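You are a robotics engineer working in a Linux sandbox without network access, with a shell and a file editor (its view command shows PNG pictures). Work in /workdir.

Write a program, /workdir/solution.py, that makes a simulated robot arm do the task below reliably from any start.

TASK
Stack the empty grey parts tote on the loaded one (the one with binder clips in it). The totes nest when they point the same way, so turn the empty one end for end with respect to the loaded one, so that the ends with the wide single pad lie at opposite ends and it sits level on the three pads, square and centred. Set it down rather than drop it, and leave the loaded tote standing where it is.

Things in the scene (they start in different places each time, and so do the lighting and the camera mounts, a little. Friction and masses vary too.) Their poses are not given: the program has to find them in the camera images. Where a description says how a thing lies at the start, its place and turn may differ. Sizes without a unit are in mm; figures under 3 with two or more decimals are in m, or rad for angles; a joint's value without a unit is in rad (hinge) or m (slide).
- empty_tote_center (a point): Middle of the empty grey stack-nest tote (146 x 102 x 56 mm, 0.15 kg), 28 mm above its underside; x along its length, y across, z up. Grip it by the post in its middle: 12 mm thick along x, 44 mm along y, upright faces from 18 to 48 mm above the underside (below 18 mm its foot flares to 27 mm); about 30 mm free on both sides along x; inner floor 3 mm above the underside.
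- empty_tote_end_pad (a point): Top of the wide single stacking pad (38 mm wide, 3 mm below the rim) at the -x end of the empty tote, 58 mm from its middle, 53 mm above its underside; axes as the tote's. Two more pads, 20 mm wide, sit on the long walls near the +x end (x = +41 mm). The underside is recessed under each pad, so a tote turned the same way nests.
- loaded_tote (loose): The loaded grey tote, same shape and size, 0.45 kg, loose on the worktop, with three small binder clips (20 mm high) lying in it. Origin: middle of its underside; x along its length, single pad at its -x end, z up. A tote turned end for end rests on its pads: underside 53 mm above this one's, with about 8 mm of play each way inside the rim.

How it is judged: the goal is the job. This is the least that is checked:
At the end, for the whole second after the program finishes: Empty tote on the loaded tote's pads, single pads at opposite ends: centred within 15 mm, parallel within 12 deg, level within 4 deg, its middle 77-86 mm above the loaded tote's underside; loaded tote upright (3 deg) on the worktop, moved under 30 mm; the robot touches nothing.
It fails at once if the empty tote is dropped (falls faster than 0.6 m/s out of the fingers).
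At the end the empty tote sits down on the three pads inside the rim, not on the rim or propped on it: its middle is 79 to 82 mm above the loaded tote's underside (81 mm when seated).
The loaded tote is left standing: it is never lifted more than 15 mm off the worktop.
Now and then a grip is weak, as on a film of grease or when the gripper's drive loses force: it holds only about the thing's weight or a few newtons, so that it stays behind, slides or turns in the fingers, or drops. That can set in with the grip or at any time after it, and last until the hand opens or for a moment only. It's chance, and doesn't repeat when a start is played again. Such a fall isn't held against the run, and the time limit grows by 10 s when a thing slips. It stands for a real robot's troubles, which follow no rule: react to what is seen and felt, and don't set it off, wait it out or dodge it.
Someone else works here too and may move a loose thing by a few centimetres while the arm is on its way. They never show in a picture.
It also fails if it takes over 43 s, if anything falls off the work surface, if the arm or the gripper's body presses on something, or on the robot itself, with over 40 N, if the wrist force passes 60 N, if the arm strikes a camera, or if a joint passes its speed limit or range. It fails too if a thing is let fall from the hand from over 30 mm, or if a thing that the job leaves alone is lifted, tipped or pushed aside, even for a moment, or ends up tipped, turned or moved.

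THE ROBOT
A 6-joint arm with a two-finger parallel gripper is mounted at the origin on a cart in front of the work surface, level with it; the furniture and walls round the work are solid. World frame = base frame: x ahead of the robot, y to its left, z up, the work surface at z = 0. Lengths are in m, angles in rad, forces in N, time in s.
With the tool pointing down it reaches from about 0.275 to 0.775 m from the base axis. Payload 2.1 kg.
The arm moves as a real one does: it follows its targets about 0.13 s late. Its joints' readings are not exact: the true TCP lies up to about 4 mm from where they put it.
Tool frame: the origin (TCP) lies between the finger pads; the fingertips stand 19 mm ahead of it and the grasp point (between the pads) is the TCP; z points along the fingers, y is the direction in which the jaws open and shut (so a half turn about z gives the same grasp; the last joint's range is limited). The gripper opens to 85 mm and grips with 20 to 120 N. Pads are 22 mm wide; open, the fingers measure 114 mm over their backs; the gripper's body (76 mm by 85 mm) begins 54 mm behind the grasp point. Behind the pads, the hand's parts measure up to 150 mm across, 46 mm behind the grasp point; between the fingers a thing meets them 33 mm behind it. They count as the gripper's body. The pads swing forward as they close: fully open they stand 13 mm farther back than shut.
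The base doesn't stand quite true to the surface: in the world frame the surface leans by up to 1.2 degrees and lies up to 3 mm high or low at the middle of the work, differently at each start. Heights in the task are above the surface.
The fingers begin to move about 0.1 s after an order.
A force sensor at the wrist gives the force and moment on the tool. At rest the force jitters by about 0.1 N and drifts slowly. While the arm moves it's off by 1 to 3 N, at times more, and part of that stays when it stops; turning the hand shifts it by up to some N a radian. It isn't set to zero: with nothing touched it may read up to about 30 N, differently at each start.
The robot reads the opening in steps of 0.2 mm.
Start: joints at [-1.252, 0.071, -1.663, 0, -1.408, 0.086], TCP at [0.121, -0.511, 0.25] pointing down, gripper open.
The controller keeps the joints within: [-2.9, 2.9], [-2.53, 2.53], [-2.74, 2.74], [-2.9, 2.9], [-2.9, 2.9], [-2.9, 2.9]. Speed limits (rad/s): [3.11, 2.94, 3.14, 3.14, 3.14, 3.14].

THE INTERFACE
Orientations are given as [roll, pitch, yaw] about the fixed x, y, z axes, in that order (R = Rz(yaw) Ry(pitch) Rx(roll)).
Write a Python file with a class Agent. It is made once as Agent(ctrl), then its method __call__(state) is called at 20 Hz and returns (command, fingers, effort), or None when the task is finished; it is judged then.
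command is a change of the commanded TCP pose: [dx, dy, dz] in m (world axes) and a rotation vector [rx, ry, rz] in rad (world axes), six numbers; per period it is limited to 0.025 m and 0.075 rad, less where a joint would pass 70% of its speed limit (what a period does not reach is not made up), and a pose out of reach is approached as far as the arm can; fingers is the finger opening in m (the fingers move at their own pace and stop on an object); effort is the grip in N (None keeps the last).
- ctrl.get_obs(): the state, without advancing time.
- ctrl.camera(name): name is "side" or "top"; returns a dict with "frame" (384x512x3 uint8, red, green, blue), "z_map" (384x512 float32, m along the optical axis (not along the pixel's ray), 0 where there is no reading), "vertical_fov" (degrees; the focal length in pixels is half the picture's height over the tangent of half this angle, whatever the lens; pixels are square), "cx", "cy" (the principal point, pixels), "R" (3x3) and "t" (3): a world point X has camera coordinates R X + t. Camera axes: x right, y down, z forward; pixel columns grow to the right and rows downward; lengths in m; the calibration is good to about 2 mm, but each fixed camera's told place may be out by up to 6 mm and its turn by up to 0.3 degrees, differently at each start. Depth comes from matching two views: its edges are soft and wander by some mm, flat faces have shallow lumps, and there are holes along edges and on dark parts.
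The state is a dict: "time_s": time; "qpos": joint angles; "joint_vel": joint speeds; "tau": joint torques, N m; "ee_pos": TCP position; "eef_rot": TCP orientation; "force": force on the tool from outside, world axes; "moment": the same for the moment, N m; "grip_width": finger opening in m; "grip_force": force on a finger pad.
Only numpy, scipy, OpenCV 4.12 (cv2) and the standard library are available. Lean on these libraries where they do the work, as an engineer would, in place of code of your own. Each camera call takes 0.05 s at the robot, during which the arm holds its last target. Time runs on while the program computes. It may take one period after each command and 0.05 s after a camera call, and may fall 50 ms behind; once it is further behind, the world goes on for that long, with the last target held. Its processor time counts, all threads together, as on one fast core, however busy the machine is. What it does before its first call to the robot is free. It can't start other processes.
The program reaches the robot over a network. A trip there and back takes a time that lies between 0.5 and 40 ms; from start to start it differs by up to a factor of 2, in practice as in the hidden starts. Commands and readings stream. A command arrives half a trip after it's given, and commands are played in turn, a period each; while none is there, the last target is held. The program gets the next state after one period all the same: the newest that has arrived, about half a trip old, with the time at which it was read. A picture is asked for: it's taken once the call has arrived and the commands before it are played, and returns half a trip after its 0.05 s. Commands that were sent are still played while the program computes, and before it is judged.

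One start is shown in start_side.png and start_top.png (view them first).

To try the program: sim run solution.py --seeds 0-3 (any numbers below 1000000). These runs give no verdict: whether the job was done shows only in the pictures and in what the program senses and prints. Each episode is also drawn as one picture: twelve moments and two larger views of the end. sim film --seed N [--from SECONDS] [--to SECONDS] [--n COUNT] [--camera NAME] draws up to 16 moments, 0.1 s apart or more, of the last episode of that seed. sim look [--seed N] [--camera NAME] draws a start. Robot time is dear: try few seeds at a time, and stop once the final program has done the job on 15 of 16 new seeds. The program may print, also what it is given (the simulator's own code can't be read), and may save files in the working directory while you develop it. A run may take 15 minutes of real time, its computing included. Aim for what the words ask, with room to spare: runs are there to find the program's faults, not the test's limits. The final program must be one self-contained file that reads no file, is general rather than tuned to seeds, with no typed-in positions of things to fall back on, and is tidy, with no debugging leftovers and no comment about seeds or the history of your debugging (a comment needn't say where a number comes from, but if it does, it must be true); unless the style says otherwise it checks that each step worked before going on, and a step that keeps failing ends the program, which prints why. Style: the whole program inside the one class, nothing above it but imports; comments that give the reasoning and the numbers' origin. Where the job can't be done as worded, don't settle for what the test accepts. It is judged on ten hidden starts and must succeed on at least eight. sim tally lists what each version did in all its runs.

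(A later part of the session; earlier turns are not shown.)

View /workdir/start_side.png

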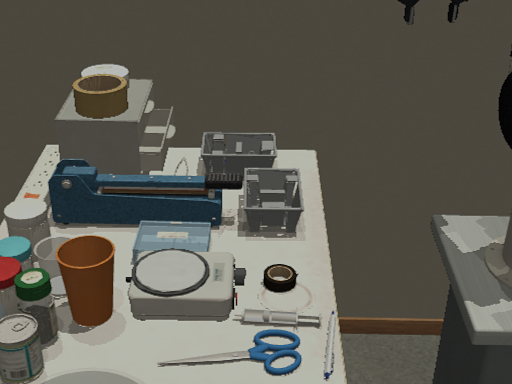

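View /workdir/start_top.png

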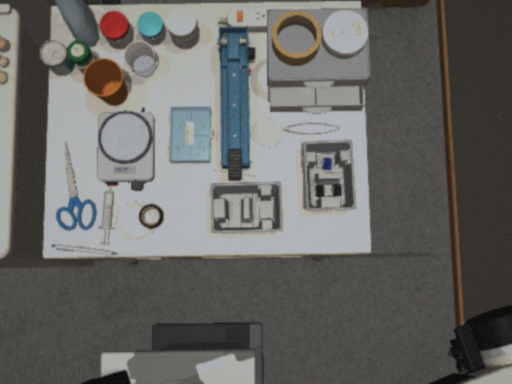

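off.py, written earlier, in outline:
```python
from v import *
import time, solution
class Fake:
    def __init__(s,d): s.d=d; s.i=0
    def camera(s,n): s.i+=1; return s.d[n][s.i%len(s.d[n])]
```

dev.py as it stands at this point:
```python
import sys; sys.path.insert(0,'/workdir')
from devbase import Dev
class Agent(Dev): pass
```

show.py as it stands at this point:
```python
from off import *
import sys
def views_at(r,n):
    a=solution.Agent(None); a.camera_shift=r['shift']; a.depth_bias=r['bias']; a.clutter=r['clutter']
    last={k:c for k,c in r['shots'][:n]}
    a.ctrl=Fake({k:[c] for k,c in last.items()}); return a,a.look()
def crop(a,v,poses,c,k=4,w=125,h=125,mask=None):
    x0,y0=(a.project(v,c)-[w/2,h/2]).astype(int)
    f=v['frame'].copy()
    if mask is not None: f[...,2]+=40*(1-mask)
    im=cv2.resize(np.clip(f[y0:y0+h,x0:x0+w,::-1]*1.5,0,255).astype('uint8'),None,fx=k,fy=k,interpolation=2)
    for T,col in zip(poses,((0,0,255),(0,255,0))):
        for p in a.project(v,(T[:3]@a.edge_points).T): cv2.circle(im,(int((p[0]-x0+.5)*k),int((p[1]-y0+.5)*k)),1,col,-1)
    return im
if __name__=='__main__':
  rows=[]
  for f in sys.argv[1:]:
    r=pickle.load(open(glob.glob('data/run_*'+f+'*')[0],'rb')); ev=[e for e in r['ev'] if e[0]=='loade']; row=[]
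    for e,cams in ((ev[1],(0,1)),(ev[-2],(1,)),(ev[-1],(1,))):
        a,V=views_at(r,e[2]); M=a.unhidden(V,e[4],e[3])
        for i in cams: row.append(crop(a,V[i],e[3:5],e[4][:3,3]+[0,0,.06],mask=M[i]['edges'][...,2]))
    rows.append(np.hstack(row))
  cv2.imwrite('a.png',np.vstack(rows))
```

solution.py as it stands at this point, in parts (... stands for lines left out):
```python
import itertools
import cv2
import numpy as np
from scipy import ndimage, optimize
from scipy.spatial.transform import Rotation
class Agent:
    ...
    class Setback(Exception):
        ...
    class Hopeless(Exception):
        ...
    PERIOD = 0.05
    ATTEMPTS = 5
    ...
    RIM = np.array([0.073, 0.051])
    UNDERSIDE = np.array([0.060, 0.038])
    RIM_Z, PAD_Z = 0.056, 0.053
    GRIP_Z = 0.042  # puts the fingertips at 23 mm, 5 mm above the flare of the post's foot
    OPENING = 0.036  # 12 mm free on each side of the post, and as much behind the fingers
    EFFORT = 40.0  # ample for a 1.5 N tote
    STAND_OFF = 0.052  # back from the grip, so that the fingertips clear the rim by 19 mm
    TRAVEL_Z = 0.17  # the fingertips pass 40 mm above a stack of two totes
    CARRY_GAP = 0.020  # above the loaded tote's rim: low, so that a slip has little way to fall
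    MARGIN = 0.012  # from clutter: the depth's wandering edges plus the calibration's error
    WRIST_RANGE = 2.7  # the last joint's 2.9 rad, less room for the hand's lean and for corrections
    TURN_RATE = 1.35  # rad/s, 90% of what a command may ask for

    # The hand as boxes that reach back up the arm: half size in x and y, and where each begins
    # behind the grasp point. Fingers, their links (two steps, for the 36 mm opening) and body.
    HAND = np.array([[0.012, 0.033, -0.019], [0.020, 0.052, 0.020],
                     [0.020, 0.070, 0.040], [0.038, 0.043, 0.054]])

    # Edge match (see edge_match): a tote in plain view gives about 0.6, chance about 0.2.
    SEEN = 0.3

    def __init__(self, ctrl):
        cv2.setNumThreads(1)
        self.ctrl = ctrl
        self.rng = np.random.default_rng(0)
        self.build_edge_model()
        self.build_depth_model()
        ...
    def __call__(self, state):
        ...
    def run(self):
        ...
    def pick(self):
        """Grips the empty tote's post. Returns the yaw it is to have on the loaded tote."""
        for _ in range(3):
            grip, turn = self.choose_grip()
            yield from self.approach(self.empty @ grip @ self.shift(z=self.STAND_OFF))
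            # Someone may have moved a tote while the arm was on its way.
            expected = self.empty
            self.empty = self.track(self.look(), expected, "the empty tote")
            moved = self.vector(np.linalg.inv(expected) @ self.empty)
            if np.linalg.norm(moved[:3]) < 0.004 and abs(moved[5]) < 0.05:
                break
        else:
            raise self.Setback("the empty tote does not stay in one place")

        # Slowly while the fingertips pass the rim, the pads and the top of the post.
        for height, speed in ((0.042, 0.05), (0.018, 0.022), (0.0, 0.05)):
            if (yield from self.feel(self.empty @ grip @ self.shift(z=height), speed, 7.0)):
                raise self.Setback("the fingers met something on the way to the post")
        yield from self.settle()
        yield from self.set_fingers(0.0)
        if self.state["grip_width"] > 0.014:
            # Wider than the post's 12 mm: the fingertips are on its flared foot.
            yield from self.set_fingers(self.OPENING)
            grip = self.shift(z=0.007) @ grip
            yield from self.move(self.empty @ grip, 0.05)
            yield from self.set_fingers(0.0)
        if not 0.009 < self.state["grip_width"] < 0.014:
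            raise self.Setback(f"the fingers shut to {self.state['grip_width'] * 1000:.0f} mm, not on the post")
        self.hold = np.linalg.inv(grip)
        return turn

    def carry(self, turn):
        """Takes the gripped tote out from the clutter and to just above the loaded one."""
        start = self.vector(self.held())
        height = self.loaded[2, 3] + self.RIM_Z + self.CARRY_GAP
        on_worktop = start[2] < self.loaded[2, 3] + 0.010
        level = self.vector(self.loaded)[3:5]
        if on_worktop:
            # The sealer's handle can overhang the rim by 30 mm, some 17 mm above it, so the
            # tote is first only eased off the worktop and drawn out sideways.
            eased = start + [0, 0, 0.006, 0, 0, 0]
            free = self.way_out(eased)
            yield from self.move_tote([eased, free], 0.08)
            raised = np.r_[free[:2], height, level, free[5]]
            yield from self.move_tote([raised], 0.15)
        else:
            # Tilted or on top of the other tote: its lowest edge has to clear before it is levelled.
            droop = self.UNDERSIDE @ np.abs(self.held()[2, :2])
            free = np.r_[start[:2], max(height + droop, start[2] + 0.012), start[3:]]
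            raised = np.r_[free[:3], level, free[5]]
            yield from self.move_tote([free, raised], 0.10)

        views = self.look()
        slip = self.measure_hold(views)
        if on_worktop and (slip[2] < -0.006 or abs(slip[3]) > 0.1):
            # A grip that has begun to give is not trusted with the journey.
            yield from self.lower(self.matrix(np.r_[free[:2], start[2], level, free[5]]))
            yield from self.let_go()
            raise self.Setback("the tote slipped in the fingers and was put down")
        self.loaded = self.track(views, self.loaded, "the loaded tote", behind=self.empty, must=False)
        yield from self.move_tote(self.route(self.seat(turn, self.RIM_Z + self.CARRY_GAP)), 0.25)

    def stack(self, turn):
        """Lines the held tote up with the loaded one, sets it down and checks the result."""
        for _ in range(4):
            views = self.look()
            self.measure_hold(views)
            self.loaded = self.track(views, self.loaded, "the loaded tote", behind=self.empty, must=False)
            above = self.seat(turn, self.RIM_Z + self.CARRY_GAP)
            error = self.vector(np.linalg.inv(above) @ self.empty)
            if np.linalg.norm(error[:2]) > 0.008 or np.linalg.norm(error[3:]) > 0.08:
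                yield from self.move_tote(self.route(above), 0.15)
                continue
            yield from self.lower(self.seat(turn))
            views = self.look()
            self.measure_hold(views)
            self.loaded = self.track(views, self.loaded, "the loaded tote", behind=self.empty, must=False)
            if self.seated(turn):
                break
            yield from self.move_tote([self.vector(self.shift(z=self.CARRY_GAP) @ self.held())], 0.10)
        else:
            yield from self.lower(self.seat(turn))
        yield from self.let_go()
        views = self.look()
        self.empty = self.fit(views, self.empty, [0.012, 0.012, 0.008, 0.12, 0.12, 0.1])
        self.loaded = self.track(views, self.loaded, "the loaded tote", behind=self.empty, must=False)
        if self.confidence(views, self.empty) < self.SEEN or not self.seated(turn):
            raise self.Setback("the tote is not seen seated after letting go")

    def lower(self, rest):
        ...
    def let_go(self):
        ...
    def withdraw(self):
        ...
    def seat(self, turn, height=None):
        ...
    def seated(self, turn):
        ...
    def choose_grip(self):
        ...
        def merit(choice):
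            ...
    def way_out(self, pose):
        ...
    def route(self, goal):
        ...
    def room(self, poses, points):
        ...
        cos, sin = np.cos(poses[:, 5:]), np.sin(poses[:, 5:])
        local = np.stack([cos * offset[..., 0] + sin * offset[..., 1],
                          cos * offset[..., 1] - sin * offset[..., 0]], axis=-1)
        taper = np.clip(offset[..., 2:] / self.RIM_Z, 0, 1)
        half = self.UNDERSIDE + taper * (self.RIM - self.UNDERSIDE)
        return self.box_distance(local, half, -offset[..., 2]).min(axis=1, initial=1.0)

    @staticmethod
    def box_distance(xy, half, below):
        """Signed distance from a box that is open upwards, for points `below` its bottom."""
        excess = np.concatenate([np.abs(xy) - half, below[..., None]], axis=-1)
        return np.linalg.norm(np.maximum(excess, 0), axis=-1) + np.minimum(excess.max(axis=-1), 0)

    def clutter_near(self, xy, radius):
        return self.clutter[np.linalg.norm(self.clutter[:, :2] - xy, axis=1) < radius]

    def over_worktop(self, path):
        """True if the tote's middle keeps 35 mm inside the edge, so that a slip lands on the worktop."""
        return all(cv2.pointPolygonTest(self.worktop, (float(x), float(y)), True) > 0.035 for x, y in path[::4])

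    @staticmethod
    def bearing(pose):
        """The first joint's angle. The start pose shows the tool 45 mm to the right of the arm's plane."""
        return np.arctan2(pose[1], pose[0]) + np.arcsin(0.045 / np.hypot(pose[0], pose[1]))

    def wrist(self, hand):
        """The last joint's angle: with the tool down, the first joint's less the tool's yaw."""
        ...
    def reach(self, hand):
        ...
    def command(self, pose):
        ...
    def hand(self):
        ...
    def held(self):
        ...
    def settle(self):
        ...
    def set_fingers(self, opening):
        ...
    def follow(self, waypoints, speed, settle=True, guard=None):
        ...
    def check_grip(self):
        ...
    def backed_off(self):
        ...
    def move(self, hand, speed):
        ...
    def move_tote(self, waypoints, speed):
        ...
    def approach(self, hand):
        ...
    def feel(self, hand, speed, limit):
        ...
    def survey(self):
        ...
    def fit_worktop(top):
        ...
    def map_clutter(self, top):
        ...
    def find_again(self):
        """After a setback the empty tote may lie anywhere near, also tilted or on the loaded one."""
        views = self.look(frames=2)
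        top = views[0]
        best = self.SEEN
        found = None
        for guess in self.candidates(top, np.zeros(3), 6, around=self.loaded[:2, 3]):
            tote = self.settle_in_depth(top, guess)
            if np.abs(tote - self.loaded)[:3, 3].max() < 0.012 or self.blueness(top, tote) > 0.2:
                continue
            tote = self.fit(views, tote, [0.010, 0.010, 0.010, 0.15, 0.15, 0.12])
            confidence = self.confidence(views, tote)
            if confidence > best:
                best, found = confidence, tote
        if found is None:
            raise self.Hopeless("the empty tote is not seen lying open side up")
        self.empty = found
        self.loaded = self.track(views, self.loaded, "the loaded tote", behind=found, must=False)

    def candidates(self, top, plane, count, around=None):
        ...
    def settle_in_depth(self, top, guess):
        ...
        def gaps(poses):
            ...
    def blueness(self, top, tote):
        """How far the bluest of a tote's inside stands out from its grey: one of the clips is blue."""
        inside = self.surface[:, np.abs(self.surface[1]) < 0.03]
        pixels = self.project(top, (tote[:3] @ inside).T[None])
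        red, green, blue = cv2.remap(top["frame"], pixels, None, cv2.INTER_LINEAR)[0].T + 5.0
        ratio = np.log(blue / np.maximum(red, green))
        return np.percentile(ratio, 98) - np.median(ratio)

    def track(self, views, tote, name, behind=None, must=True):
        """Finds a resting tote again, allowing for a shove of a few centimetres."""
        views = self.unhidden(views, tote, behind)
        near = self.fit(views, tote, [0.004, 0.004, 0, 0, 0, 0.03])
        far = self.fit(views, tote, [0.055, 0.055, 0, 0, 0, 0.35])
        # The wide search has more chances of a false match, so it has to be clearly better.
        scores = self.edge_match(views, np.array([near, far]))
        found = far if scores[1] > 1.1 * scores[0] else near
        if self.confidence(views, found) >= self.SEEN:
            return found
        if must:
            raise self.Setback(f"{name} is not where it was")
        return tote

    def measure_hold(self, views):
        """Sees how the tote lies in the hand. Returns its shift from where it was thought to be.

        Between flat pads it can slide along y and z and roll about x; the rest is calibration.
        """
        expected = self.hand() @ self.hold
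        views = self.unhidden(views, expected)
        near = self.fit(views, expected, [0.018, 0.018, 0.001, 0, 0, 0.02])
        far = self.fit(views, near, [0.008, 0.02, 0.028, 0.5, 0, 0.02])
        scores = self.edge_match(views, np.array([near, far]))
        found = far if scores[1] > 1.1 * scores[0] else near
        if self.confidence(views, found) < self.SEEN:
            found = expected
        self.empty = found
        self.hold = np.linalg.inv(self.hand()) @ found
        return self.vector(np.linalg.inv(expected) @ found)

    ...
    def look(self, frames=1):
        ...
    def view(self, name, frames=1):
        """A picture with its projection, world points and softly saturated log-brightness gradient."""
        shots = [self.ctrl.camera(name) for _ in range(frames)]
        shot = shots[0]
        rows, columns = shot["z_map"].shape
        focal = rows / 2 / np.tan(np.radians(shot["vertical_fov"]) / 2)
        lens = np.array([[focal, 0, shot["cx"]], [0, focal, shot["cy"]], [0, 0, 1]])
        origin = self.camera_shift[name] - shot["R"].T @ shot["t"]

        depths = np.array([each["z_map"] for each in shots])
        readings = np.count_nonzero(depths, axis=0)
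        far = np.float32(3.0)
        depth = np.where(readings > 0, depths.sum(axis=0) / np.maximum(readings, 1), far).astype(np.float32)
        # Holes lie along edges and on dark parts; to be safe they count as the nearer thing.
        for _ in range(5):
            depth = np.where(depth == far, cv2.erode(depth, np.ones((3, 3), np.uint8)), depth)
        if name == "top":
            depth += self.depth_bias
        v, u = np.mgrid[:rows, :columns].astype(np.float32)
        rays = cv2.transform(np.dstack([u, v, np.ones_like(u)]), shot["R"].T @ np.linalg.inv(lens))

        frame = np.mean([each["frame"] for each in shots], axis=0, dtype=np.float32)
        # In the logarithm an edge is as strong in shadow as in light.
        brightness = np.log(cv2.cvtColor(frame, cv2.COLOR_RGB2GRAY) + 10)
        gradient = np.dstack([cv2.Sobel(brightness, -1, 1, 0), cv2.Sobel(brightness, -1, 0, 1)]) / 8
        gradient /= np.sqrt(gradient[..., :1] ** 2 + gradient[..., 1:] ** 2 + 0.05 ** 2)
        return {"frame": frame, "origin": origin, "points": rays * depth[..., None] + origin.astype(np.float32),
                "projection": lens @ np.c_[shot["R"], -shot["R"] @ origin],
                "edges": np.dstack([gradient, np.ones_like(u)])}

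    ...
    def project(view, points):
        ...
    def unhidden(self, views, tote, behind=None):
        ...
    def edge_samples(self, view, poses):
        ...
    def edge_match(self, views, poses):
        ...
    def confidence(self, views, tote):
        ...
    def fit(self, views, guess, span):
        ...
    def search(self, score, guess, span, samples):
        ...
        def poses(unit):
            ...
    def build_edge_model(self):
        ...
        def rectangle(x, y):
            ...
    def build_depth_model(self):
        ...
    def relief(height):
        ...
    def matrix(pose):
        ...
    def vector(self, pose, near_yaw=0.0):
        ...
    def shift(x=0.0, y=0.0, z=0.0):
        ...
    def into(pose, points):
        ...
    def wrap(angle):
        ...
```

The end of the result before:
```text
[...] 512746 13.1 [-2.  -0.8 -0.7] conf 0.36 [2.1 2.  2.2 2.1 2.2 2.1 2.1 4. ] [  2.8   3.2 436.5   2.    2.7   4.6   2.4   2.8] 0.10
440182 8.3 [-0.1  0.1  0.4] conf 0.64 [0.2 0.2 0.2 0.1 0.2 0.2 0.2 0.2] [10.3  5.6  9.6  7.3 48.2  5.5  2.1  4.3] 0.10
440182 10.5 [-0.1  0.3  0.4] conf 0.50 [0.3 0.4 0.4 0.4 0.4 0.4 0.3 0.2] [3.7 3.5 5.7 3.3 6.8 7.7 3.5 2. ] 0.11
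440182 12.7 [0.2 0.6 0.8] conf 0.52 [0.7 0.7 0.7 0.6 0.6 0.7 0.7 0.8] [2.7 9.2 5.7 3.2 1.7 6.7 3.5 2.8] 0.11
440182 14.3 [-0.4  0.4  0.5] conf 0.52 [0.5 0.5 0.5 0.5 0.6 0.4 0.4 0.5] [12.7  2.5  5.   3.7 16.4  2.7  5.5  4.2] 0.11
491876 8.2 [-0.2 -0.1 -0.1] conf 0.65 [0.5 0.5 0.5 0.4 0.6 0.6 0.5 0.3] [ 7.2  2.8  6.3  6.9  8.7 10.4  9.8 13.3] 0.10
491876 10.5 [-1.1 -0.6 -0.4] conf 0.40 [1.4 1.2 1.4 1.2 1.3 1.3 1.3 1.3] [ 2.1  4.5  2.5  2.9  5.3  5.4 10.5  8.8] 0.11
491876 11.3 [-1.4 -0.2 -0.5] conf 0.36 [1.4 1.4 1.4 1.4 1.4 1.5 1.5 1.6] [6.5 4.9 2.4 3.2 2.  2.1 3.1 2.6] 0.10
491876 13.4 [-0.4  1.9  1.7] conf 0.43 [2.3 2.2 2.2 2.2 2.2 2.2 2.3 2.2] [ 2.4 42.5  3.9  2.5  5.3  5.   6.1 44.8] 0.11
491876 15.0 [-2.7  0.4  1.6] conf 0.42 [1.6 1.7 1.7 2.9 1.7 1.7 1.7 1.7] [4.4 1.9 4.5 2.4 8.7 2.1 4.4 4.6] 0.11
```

```bash
cd /workdir; python3 - <<'E'
s=open('solution.py').read()
def rep(a,b,n=1):
    global s
    assert s.count(a)>=1,a
    s=s.replace(a,b)
a=s.index('    def track('); b=s.index('    def measure_hold')
s=s[:a]+'''    def track(self, views, tote):
        """Finds a resting tote again, allowing for a shove of a few centimetres. None if it isn't seen."""
        near = self.fit(views, tote, [0.004, 0.004, 0, 0, 0, 0.03])
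        return self.likelier(views, near, self.fit(views, tote, [0.06, 0.06, 0, 0, 0, 0.35]))

    def track_loaded(self, views):
        """Follows the loaded tote if it has been moved.

        In the other tote's shadow the fit errs by up to 5 mm, so a smaller change isn't believed.
        """
        found = self.track(self.unhidden(views, self.loaded, behind=self.empty), self.loaded)
        if found is not None and not self.close(found, self.loaded, 0.006, 0.06):
            self.loaded = found

    def likelier(self, views, near, far):
        """A wide search has more chances of a false match, so it must be clearly better than a narrow one."""
        scores = self.edge_match(views, np.array([near, far]))
        found = far if scores[1] > 1.1 * scores[0] else near
        return found if self.confidence(views, found) >= self.SEEN else None

'''+s[b:]
rep('''        scores = self.edge_match(views, np.array([near, far]))
        found = far if scores[1] > 1.1 * scores[0] else near
        if self.confidence(views, found) < self.SEEN:
            found = expected
''','''        found = self.likelier(views, near, far)
        if found is None:
            found = expected
''')
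rep('''self.loaded = self.track(views, self.loaded, "the loaded tote", behind=self.empty, must=False)''','self.track_loaded(views)')
rep('''self.loaded = self.track(views, self.loaded, "the loaded tote", behind=found, must=False)''','self.track_loaded(views)')
rep('''            expected = self.empty
            self.empty = self.track(self.look(), expected, "the empty tote")
            moved = self.vector(np.linalg.inv(expected) @ self.empty)
            if np.linalg.norm(moved[:3]) < 0.004 and abs(moved[5]) < 0.05:
                break
''','''            expected, views = self.empty, self.look()
            found = self.track(self.unhidden(views, expected), expected)
            if found is None:
                raise self.Setback("the empty tote is not where it was")
            self.empty = found
            self.track_loaded(views)
            if self.close(found, expected, 0.004, 0.05):
                break
''')
rep('''            error = self.vector(np.linalg.inv(above) @ self.empty)
            if np.linalg.norm(error[:2]) > 0.008 or np.linalg.norm(error[3:]) > 0.08:
''','''            if not self.close(self.empty, above, 0.012, 0.08):
''')
rep('''if np.abs(tote - self.loaded)[:3, 3].max() < 0.012 or''','''if self.close(tote, self.loaded, 0.015, 0.3) or''')
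rep('''    @staticmethod
    def shift(''','''    def close(self, a, b, distance, angle):
        difference = self.vector(np.linalg.inv(a) @ b)
        return np.linalg.norm(difference[:3]) < distance and np.linalg.norm(difference[3:]) < angle

    @staticmethod
    def shift(''')
rep("SEEN = 0.3\n","SEEN = 0.25\n")
open('solution.py','w').write(s)
s=open('devbase.py').read()
a=s.index('    def track('); b=s.index('    def measure_hold')
s=s[:a]+'''    def track(s,V,tote):
        f=super().track(V,tote); name='loade' if tote is s.loaded else 'empty'
        if f is None: s.note(name,'NOT SEEN'); return f
        s.note(name,(s.vector(np.linalg.inv(tote)@f)*K)[[0,1,5]],'conf %.2f'%s.confidence(V,f)); return f
'''+s[b:]
open('devbase.py','w').write(s)
E
cat > t2.py <<'E'
from off import *
for d in load():
    a=solution.Agent(Fake(d)); a.state=d['st']; a.survey(); V=a.look()
    print([round(float(a.confidence(V,T)),2) for T in (a.empty,a.loaded)],'flip',round(a.confidence(V,a.fit(V,a.empty@a.matrix([0,0,0,0,0,np.pi]),[.01,.01,.01,.1,.1,.1])),2),'chance',[round(float(a.confidence(V,a.fit(V,a.shift(x,y)@a.empty,[.06,.06,0,0,0,.35]))),2) for x,y in((0,.15),(.15,0),(.15,.15),(.15,-.15),(0,-.1))])
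E
python3 t2.py; sim run dev.py --seeds 23,17,27,21
```

```text
[0.66, 0.64] flip 0.57 chance [0.18, 0.18, 0.13, 0.1, 0.21]
[0.68, 0.55] flip 0.58 chance [0.13, 0.15, 0.15, 0.14, 0.29]
[0.68, 0.59] flip 0.55 chance [0.15, 0.19, 0.13, 0.14, 0.24]
[0.65, 0.63] flip 0.56 chance [0.15, 0.2, 0.14, 0.11, 0.24]
[0.7, 0.65] flip 0.61 chance [0.2, 0.16, 0.13, 0.13, 0.29]
[0.62, 0.61] flip 0.55 chance [0.16, 0.19, 0.1, 0.13, 0.22]
seed 23: stopped at 43.00 s: out of time (43.0 s, 5.38 s of it while the program computed)
  peaks (forces smoothed over 0.04 s; joint_speed as a share of its limit): {'wrist_N': 14.23, 'joint_speed': 0.65}; upsets: ['empty_tote was moved 27 mm at 2.0 s']
  printed:
    /workdir/data/run_1921502767.pkl
      0.0 survey [ 464.7 -126.1   -0.4   -0.4   -0.5   91.1] [ 460.6 -297.7   -0.5   -0.4   -0.5   -6.2]
      0.0 grip [  0.    0.   42.9  -8.6   0.  -90. ] 3.14
      3.0 empty [ 16.6 -19.4  -1.1] conf 0.51
      3.0 loade [-0.5 -0.5  0.9] conf 0.61
      3.0 grip [  0.    8.   43.8 -17.2   0.  -90. ] 3.14
      4.4 empty [-0.1 -0.3 -0. ] conf 0.51
      4.4 loade [-0.4 -0.3  0.4] conf 0.61
          out [-49.   0.]
      9.2 hold [-4.1 -0.3 -1.   0.   0.  -0.5] conf 0.55 w 11.1 f 43 q6 -0.22
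      9.2 loade [0.  0.  0.1] conf 0.60
          route zmax 76 xmin 435 turn 84
     11.3 hold [ -0.9 -15.  -21.1 -21.7  -0.2   0.8] conf 0.41 w 11.1 f 43 q6 -2.19
     11.3 loade [-0.   0.   0.7] conf 0.47
          route zmax 76 xmin 460 turn -1
     12.6 hold [ 1.7 18.1 25.3 22.4  0.  -0.8] conf 0.52 w 11.1 f 43 q6 -1.86
     12.6 loade [-1.3 -0.9 -0. ] conf 0.35
          route zmax 101 xmin 456 turn 1
     13.9 hold [ -1.7 -29.3 -11.  -26.6  -0.5   1.4] conf 0.42 w 11.1 f 43 q6 -2.18
     13.9 loade [-0.9 -0.4  1.2] conf 0.50
          route zmax 76 xmin 460 turn -2
     15.2 hold [ 1.8 18.5 21.7 25.3  0.5 -0.1] conf 0.48 w 11.1 f 43 q6 -1.77
     15.2 loade [-1.  -0.3  1.4] conf 0.41
          route zmax 97 xmin 456 turn 0
     20.2 loade [-0.5 -0.5  0.9] conf 0.44
          seated False [14.4 15.1 52.  24.9 -6.4 -2.4]
    20.2 s: the tote is not seen seated after letting go; looking again.
     22.6 loade [-0.8  0.9 -1. ] conf 0.45
     22.6 again [ 461.4 -290.4   50.5    4.5   -3.1  172.9] [ 460.6 -297.7   -0.5   -0.4   -0.5   -6.2]
          seated False [-0.5 -7.1 -1.9 -5.2  2.1 -1. ]
     22.6 grip [  0.    0.   42.9   8.6  -0.  -90. ] 3.14
     25.6 empty [ 0.1 -1.1  0.2] conf 0.38
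     25.6 loade [-1.5 -0.4  0.9] conf 0.56
     29.2 hold [-2.9  9.2  3.   6.6  0.1  0. ] conf 0.49 w 11.3 f 39 q6 -1.76
     29.2 loade [-1.  -0.5  1.3] conf 0.47
          route zmax 85 xmin 460 turn 1
     30.3 hold [-0.3  1.7  1.  -0.  -0.  -0.7] conf 0.39 w 11.3 f 39 q6 -1.90
     30.3 loade [-0.1 -0.4  1. ] conf 0.53
     32.6 hold [ -2.8 -13.8 -23.3 -27.6  -0.5   1. ] conf 0.45 w 11.3 f 40 q6 -1.90
     32.6 loade [-1.7 -1.  -0.5] conf 0.51
          seated False [ -3.2 -14.9 -21.4 -27.4   0.2   0.2]
     33.7 hold [ 1.1 -1.4  1.  -0.   0.   1.1] conf 0.42 w 11.3 f 39 q6 -1.90
     33.7 loade [-0.1 -0.6  0.7] conf 0.56
          route zmax 76 xmin 460 turn -2
     35.1 hold [ 0.7  1.2 21.8 27.   0.  -1.1] conf 0.52 w 11.3 f 39 q6 -1.30
     35.1 loade [-0.5 -0.7  0.6] conf 0.56
          route zmax 97 xmin 459 turn 1
     36.5 hold [ 0.7  3.   4.2  1.2 -0.  -0.9] conf 0.40 w 11.3 f 39 q6 -1.89
     36.5 loade [-0.1  0.   1. ] conf 0.50
     38.7 hold [ 0.6 -0.6 -0.3  0.  -0.   0. ] conf 0.42 w 11.3 f 40 q6 -1.91
     38.7 loade [-0.8 -0.4  1.3] conf 0.58
          seated True [ 0.5 -2.   3.   0.1  0.4 -1. ]
     40.5 loade [-0.9  0.3  0.7] conf 0.53
          seated False [ -0.3 -10.   -3.6  -6.6   0.1  -1.7]
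    40.5 s: the tote is not seen seated after letting go; looking again.
     42.9 again [ 461.5 -287.5   48.8    6.1   -1.2  172.2] [ 460.6 -297.7   -0.5   -0.4   -0.5   -6.2]
seed 17: ran (15.13 s, 1.49 s of it while the program computed)
  peaks (forces smoothed over 0.04 s; joint_speed as a share of its limit): {'wrist_N': 8.22, 'joint_speed': 0.51}
  printed:
    /workdir/data/run_1921696528.pkl
      0.0 survey [ 463.8  -76.1    0.7    0.8   -0.4 -115.4] [ 500.  -291.2   -2.3    0.8   -0.4  115.7]
      0.0 grip [ 0.  0. 42. -0.  0. 90.] 3.14
      3.1 empty [-0.3 -0.9 -0.1] conf 0.47
      3.1 loade [-0.2  0.1 -0.6] conf 0.65
          out [-21.  14.]
      7.5 hold [-0.2 -0.1 -0.8 -0.  -0.  -0.1] conf 0.52 w 11.3 f 43 q6 0.39
      7.5 loade [ 0. -0. -0.] conf 0.65
          route zmax 74 xmin 428 turn 51
      9.5 hold [-0.2  0.5  1.   0.   0.  -0.7] conf 0.46 w 11.3 f 43 q6 -0.92
      9.5 loade [ 2.3  0.7 -0.2] conf 0.49
     11.8 hold [-2.8 -0.4 -0.7  0.   0.   0.6] conf 0.48 w 11.3 f 45 q6 -0.93
     11.8 loade [ 3.7  0.1 -0.1] conf 0.55
          seated True [-2.6 -0.4 -1.4  0.  -0.   0.6]
     13.5 loade [ 2.9  0.6 -0.2] conf 0.57
          seated True [-1.2 -0.4 -0.6 -0.2 -0.6  0.6]
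          seated True [-1.2 -0.4 -0.6 -0.2 -0.6  0.6]
    The empty tote sits on the loaded one's pads.
      FINAL [-1.2 -0.4 52.4 -0.2 -0.6  0.6]
seed 27: ran (18.36 s, 1.56 s of it while the program computed)
  peaks (forces smoothed over 0.04 s; joint_speed as a share of its limit): {'wrist_N': 8.33, 'joint_speed': 0.38}; upsets: ['empty_tote was moved 32 mm at 2.2 s']
  printed:
    /workdir/data/run_1921495404.pkl
      0.0 survey [442.2 -86.6   1.3   0.4  -0.7 162.3] [ 461.5 -264.    -0.4    0.4   -0.7  147.7]
      0.0 grip [  0.   -8.   43.8  17.2   0.  -90. ] 3.14
      3.5 empty [ 30.5 -10.1   0.6] conf 0.58
      3.5 loade [ 0. -0.  0.] conf 0.64
      3.5 grip [  0.   0.  42.  -0.   0. -90.] 3.14
      4.9 empty [ 0.  -0.1 -1.4] conf 0.52
      4.9 loade [ 0.2 -0.2 -0.4] conf 0.67
          out [-7. -0.]
      9.2 hold [-1.   0.3  0.8 -0.   0.  -0.2] conf 0.54 w 11.3 f 43 q6 -1.31
      9.2 loade [ 0.3 -0.2 -0. ] conf 0.67
          route zmax 76 xmin 393 turn -194
     12.6 hold [ 2.3 -9.6 -0.2 -0.  -0.   0.5] conf 0.49 w 11.3 f 43 q6 1.68
     12.6 loade [ 1.5 -1.4 -1.2] conf 0.42
     15.0 hold [ 0.6  0.  -0.1 -0.   0.  -0. ] conf 0.47 w 11.3 f 44 q6 1.71
     15.0 loade [ 2.8 -2.  -1.4] conf 0.47
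          seated True [ 0.9 -0.2  0.1  0.  -0.  -0. ]
     16.7 loade [ 2.6 -1.7 -1.7] conf 0.48
          seated True [ 0.2  0.5  0.3  0.5  0.7 -0.9]
          seated True [ 0.2  0.5  0.3  0.5  0.7 -0.9]
    The empty tote sits on the loaded one's pads.
      FINAL [ 0.2  0.5 53.3  0.5  0.7 -0.9]
seed 21: ran (28.57 s, 2.44 s of it while the program computed)
  peaks (forces smoothed over 0.04 s; joint_speed as a share of its limit): {'wrist_N': 11.59, 'joint_speed': 0.6}
  printed:
    /workdir/data/run_1921477704.pkl
      0.0 survey [467.7 -85.7  -0.1  -0.2   0.7  94.1] [ 498.8 -284.6   -0.    -0.2    0.7   72.1]
      0.0 grip [  0.    0.   42.9  -8.6   0.  -90. ] 1.57
      3.2 empty [ 0.8 -0.1  0.2] conf 0.62
      3.2 loade [ 0.3  0.2 -0.5] conf 0.67
          out [-35.  -0.]
      7.9 hold [ 2.6 -0.1 -1.  -0.  -0.  -0.8] conf 0.63 w 11.1 f 43 q6 -0.19
      7.9 loade [ 0.2  0.1 -0.6] conf 0.66
          route zmax 76 xmin 433 turn 69
      9.8 hold [-2.4 -0.1  0.   0.  -0.   1.1] conf 0.52 w 11.1 f 43 q6 -1.83
      9.8 loade [-1.2 -0.1 -0.1] conf 0.59
     12.1 hold [ 0.5 -0.8 -0.1 -0.  -0.   0.9] conf 0.54 w 11.1 f 44 q6 -1.82
     12.1 loade [ 0.4  0.5 -0.5] conf 0.59
          seated True [ 0.3 -0.6  0.  -0.   0.   0.9]
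     13.9 loade [ 0.6  0.1 -0.6] conf 0.61
          seated True [ 0.1  1.3 -0.4  0.5 -0.5 -1. ]
          seated False [  1.3  -0.1   2.6  -0.5  -0.5 -91. ]
     13.9 grip [ 0.  0. 42. -0.  0. 90.] 3.14
     17.2 empty [ 0.2 -0.1  0.1] conf 0.59
     17.2 loade [-0.5  0.5 -0.8] conf 0.56
     20.5 hold [-0.1  0.8 -1.  -0.   0.  -0.5] conf 0.55 w 11.3 f 42 q6 1.47
     20.5 loade [-1.6 -0.3  0.2] conf 0.57
          route zmax 77 xmin 499 turn 91
     22.7 hold [-1.6  1.1  0.5  0.   0.   0.4] conf 0.53 w 11.3 f 42 q6 -0.12
     22.7 loade [1.5 0.3 0. ] conf 0.53
     25.1 hold [-0.2  0.  -0.1  0.   0.   0.3] conf 0.58 w 11.3 f 44 q6 -0.12
     25.1 loade [ 2.1  0.4 -0.1] conf 0.49
          seated True [ 0.   0.2 -0.9  0.   0.   0.3]
     26.9 loade [ 2.1  0.5 -0.1] conf 0.48
          seated True [ 0.8  0.2 -0.8 -0.4 -0.4 -0.3]
          seated True [ 0.8  0.2 -0.8 -0.4 -0.4 -0.3]
    The empty tote sits on the loaded one's pads.
      FINAL [ 0.8  0.2 52.2 -0.4 -0.4 -0.3]
seed 17 drawn, picture: /workdir/pics/film_16_17.png
seed 21 drawn, picture: /workdir/pics/film_16_21.png
seed 23 drawn, picture: /workdir/pics/film_16_23.png
seed 27 drawn, picture: /workdir/pics/film_16_27.png
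4 run
```

```bash
cd /workdir; cat > sh2.py <<'E'
from show import *
r=pickle.load(open(glob.glob('data/run_*'+sys.argv[1]+'*')[0],'rb')); ts=[float(x) for x in sys.argv[2:]]; cols=[]
for t in ts:
    e=[e for e in r['ev'] if abs(e[1]-t)<.06][-1]
    a,V=views_at(r,e[2]); M=a.unhidden(V,e[3])
    cols.append(np.vstack([crop(a,V[i],e[3:5],e[3][:3,3]+[0,0,.04],mask=M[i]['edges'][...,2]) for i in(0,1)]))
cv2.imwrite('a.png',np.hstack(cols))
E
python3 sh2.py 502767 11.3 12.6 22.6 32.6
```

View /workdir/a.png

View /workdir/pics/film_16_23.png

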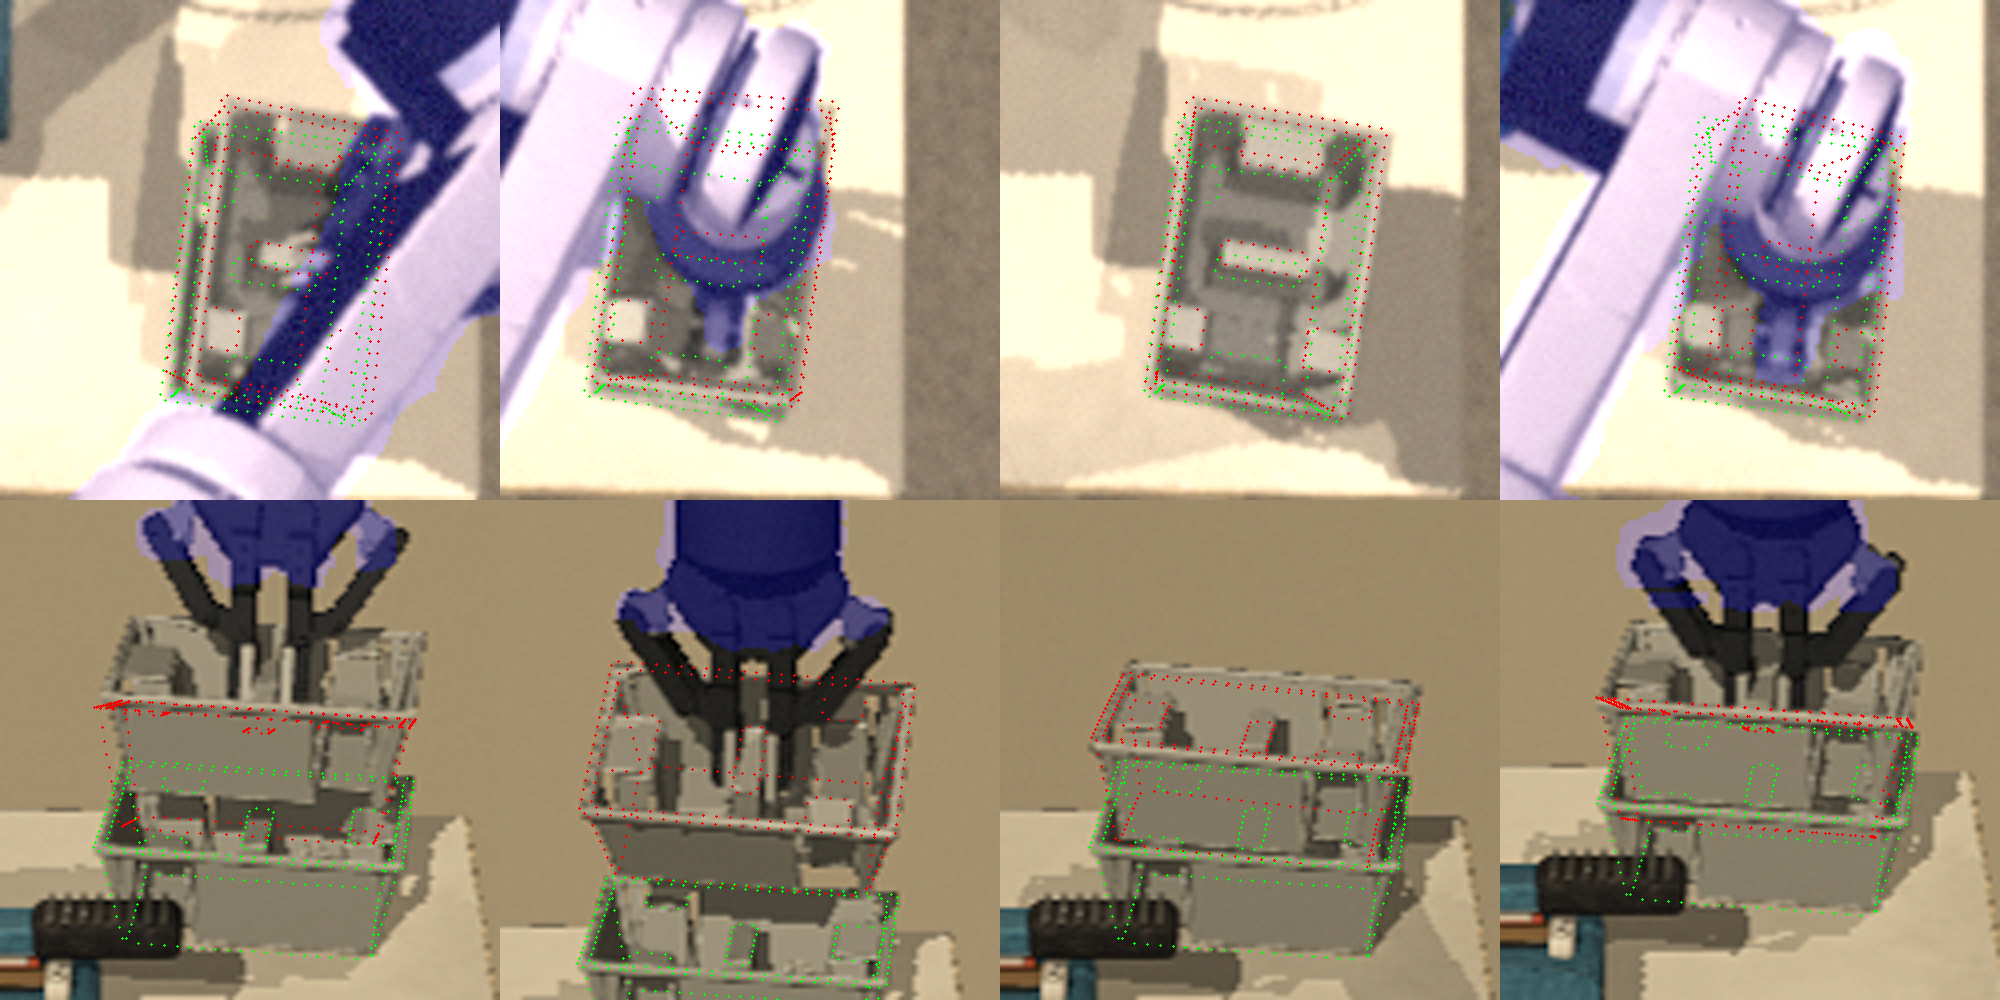

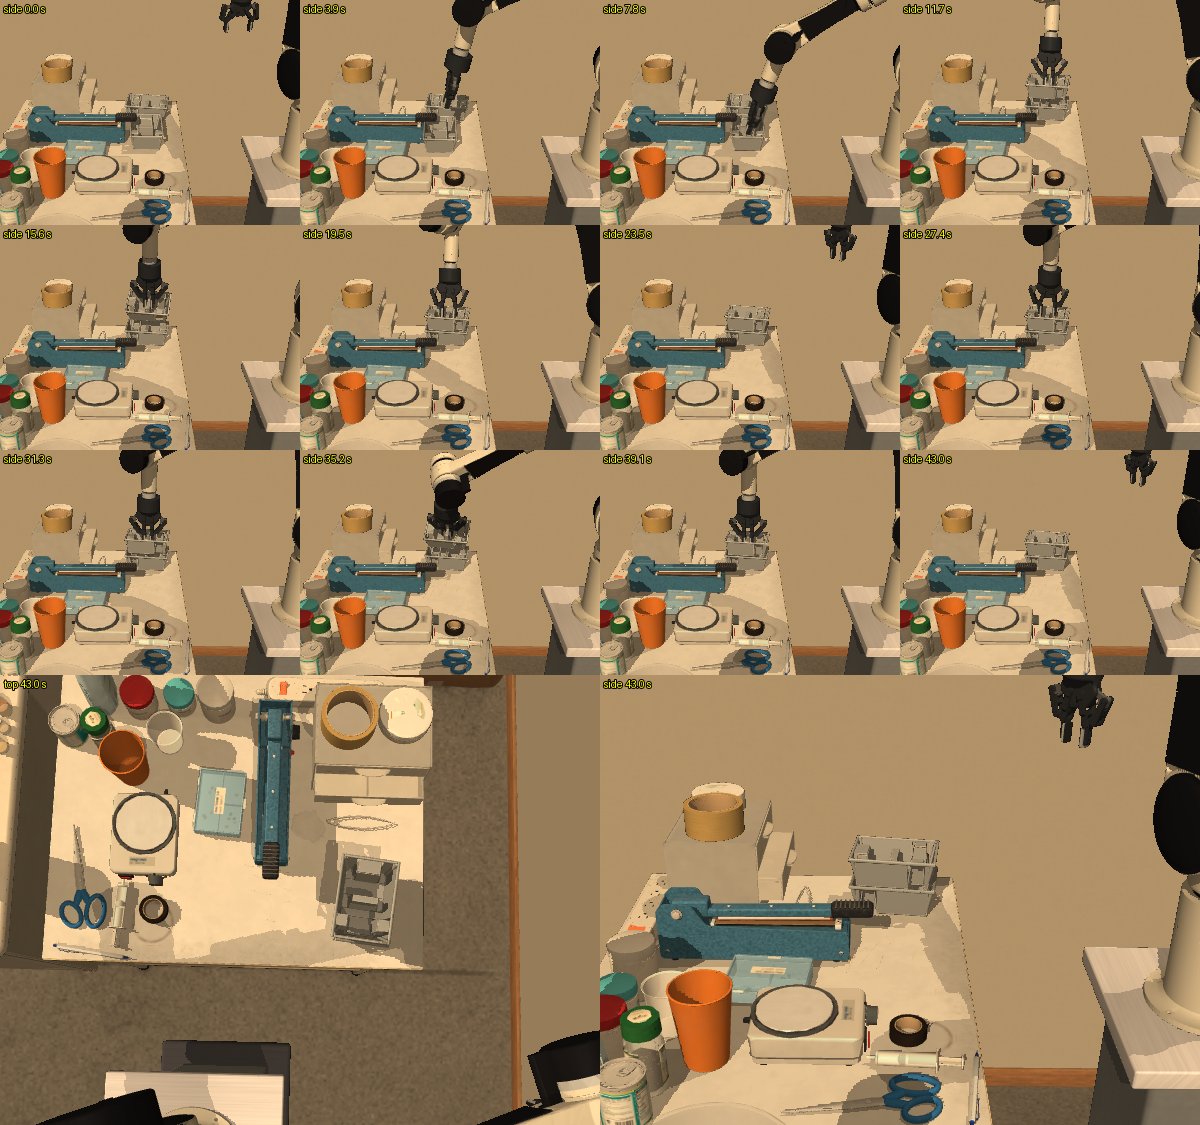

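```bash
cd /workdir; cat > bench.py <<'E'
from show import *
from multiprocessing import Pool
np.set_printoptions(precision=1,suppress=True,linewidth=200)
K=np.array([1e3]*3+[57.3]*3)
def cases():
    out=[]
    for f in sorted(glob.glob('data/run_*')):
        r=pickle.load(open(f,'rb')); a=solution.Agent(None); hold=None; E0=None
        for e in r['ev']:
            if e[0]!='hold': continue
            a.state=[l[0] for l in r['log'] if l[0]['time_s']==e[1]][0]; T=e[3]
            if '502767' in f:
                if round(e[1],1) in(9.2,30.3): hold=np.linalg.inv(a.hand())@T
                if round(e[1],1)==29.2: continue
                T=a.hand()@hold
            b,V=views_at(r,e[2]); out.append((f[-10:-4],round(e[1],1),T,[{k:v[k] for k in('frame','origin','projection','edges')} for v in b.unhidden(V,T)]))
    return out
class Var(solution.Agent):
    def edge_samples(self, view, poses):
        projection = (view["projection"] @ poses).astype(np.float32)
        image, along = projection @ self.edge_points, projection @ self.edge_directions
        u, v = image[:, 0] / image[:, 2], image[:, 1] / image[:, 2]
        du, dv = along[:, 0] - u * along[:, 2], along[:, 1] - v * along[:, 2]
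        sample = cv2.remap(view["edges"], u, v, cv2.INTER_LINEAR)
        step = (sample[..., 0] * dv - sample[..., 1] * du) / np.sqrt(du * du + dv * dv)
        eye=(np.linalg.inv(poses) @ np.r_[view["origin"], 1]).astype(np.float32)
        facing = eye @ self.edge_faces > 0
        shows = facing[0] != facing[1]
        shows=shows*np.clip(eye[:,2]/np.linalg.norm(eye[:,:3],axis=1)/self.fs,0,1)[:,None]
        step = np.where(self.outer_edge, np.abs(step), np.maximum(step,-self.lam*step)) - 0.2*np.where(self.outer_edge,1,(1+self.lam)/2)*sample[...,2]
        return step * shows, sample[..., 2] * shows
def job(par):
    lam,eps,fs=par; a=Var(None); a.lam=lam;a.fs=fs; rng=np.random.default_rng(0); R=[]
    for n,t,T,V in C:
        W=[]
        for v in V:
            b=np.log(cv2.cvtColor(v['frame'],cv2.COLOR_RGB2GRAY)+10); g=np.dstack([cv2.Sobel(b,-1,1,0),cv2.Sobel(b,-1,0,1)])/8
            g/=np.sqrt((g**2).sum(2,keepdims=True)+eps**2); W.append({**v,'edges':np.dstack([g,np.ones_like(b)])*v['edges'][...,2:]})
        near=a.fit(W,T,[.018,.018,.001,0,0,.02]); far=a.fit(W,near,[.008,.02,.028,.5,0,.02]); s=a.edge_match(W,np.array([near,far]))
        d=abs(a.vector(np.linalg.inv(near)@far)*K); dn=abs(a.vector(np.linalg.inv(T)@near)*K)
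        P=T@a.shift(z=.042)@a.matrix([0,rng.uniform(-.005,.005),rng.uniform(.005,.015),rng.choice([0,1])*rng.uniform(-.3,.3),0,0])@a.shift(z=-.042)
        n2=a.fit(W,P,[.018,.018,.001,0,0,.02]); s2=a.edge_match(W,n2[None])
        R.append((s[1]/s[0],d[2],d[3],np.hypot(*dn[:2]),s[1]/s2[0],a.confidence(W,near)))
    R=np.array(R); return 'lam %.1f eps %.2f fs %.2f'%par+' false ratio %s  dz %s roll %s nearerr %s slipratio(min,10,50) %s conf %s'%tuple(' '.join('%.2f'%x for x in np.percentile(R[:,i],q)) for i,q in enumerate([(90,100)]*4+[(0,10,50),(0,50)]))
if __name__=='__main__':
    C=cases(); print(len(C))
    import itertools
    with Pool(4) as p:
        for r in p.imap(job,list(itertools.product((-1,0,.5,1),(.05,.1),(.4,)))+[(0,.05,.01),(0,.03,.4),(.5,.03,.4),(0,.2,.4)]): print(r)
E
OMP_NUM_THREADS=1 python3 bench.py
```

```text
33
lam -1.0 eps 0.05 fs 0.40 false ratio 1.08 1.14  dz 1.74 3.12 roll 1.93 5.13 nearerr 6.47 8.30 slipratio(min,10,50) 1.13 1.20 1.58 conf 0.34 0.47
lam -1.0 eps 0.10 fs 0.40 false ratio 1.08 1.15  dz 1.89 2.67 roll 2.01 5.17 nearerr 6.52 8.61 slipratio(min,10,50) 1.13 1.24 1.68 conf 0.29 0.39
lam 0.0 eps 0.05 fs 0.40 false ratio 1.08 1.12  dz 1.80 2.78 roll 1.37 5.21 nearerr 6.44 8.63 slipratio(min,10,50) 1.11 1.24 1.51 conf 0.36 0.46
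lam 0.0 eps 0.10 fs 0.40 false ratio 1.07 1.15  dz 1.99 2.62 roll 1.48 5.08 nearerr 6.48 8.61 slipratio(min,10,50) 1.14 1.26 1.63 conf 0.29 0.38
lam 0.5 eps 0.05 fs 0.40 false ratio 1.08 1.13  dz 1.64 2.81 roll 1.61 5.17 nearerr 6.47 8.84 slipratio(min,10,50) 1.10 1.24 1.46 conf 0.38 0.46
lam 0.5 eps 0.10 fs 0.40 false ratio 1.08 1.16  dz 1.84 3.01 roll 1.66 5.02 nearerr 6.47 8.77 slipratio(min,10,50) 1.14 1.31 1.54 conf 0.30 0.37
lam 1.0 eps 0.05 fs 0.40 false ratio 1.08 1.14  dz 1.77 5.82 roll 3.80 5.09 nearerr 6.53 9.06 slipratio(min,10,50) 1.11 1.19 1.37 conf 0.39 0.46
lam 1.0 eps 0.10 fs 0.40 false ratio 1.08 1.15  dz 1.63 2.98 roll 3.67 5.01 nearerr 6.53 8.99 slipratio(min,10,50) 1.10 1.24 1.44 conf 0.30 0.36
lam 0.0 eps 0.05 fs 0.01 false ratio 1.09 1.19  dz 2.32 9.48 roll 4.55 12.54 nearerr 6.56 8.41 slipratio(min,10,50) 1.11 1.25 1.51 conf 0.36 0.46
lam 0.0 eps 0.03 fs 0.40 false ratio 1.08 1.12  dz 1.62 3.27 roll 1.39 5.12 nearerr 6.56 8.27 slipratio(min,10,50) 1.10 1.22 1.46 conf 0.39 0.50
lam 0.5 eps 0.03 fs 0.40 false ratio 1.08 1.13  dz 1.59 3.38 roll 2.39 5.10 nearerr 6.45 8.24 slipratio(min,10,50) 1.08 1.20 1.40 conf 0.41 0.50
lam 0.0 eps 0.20 fs 0.40 false ratio 1.08 1.19  dz 1.97 2.67 roll 2.85 4.86 nearerr 6.29 8.82 slipratio(min,10,50) 1.18 1.30 1.75 conf 0.19 0.25
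```

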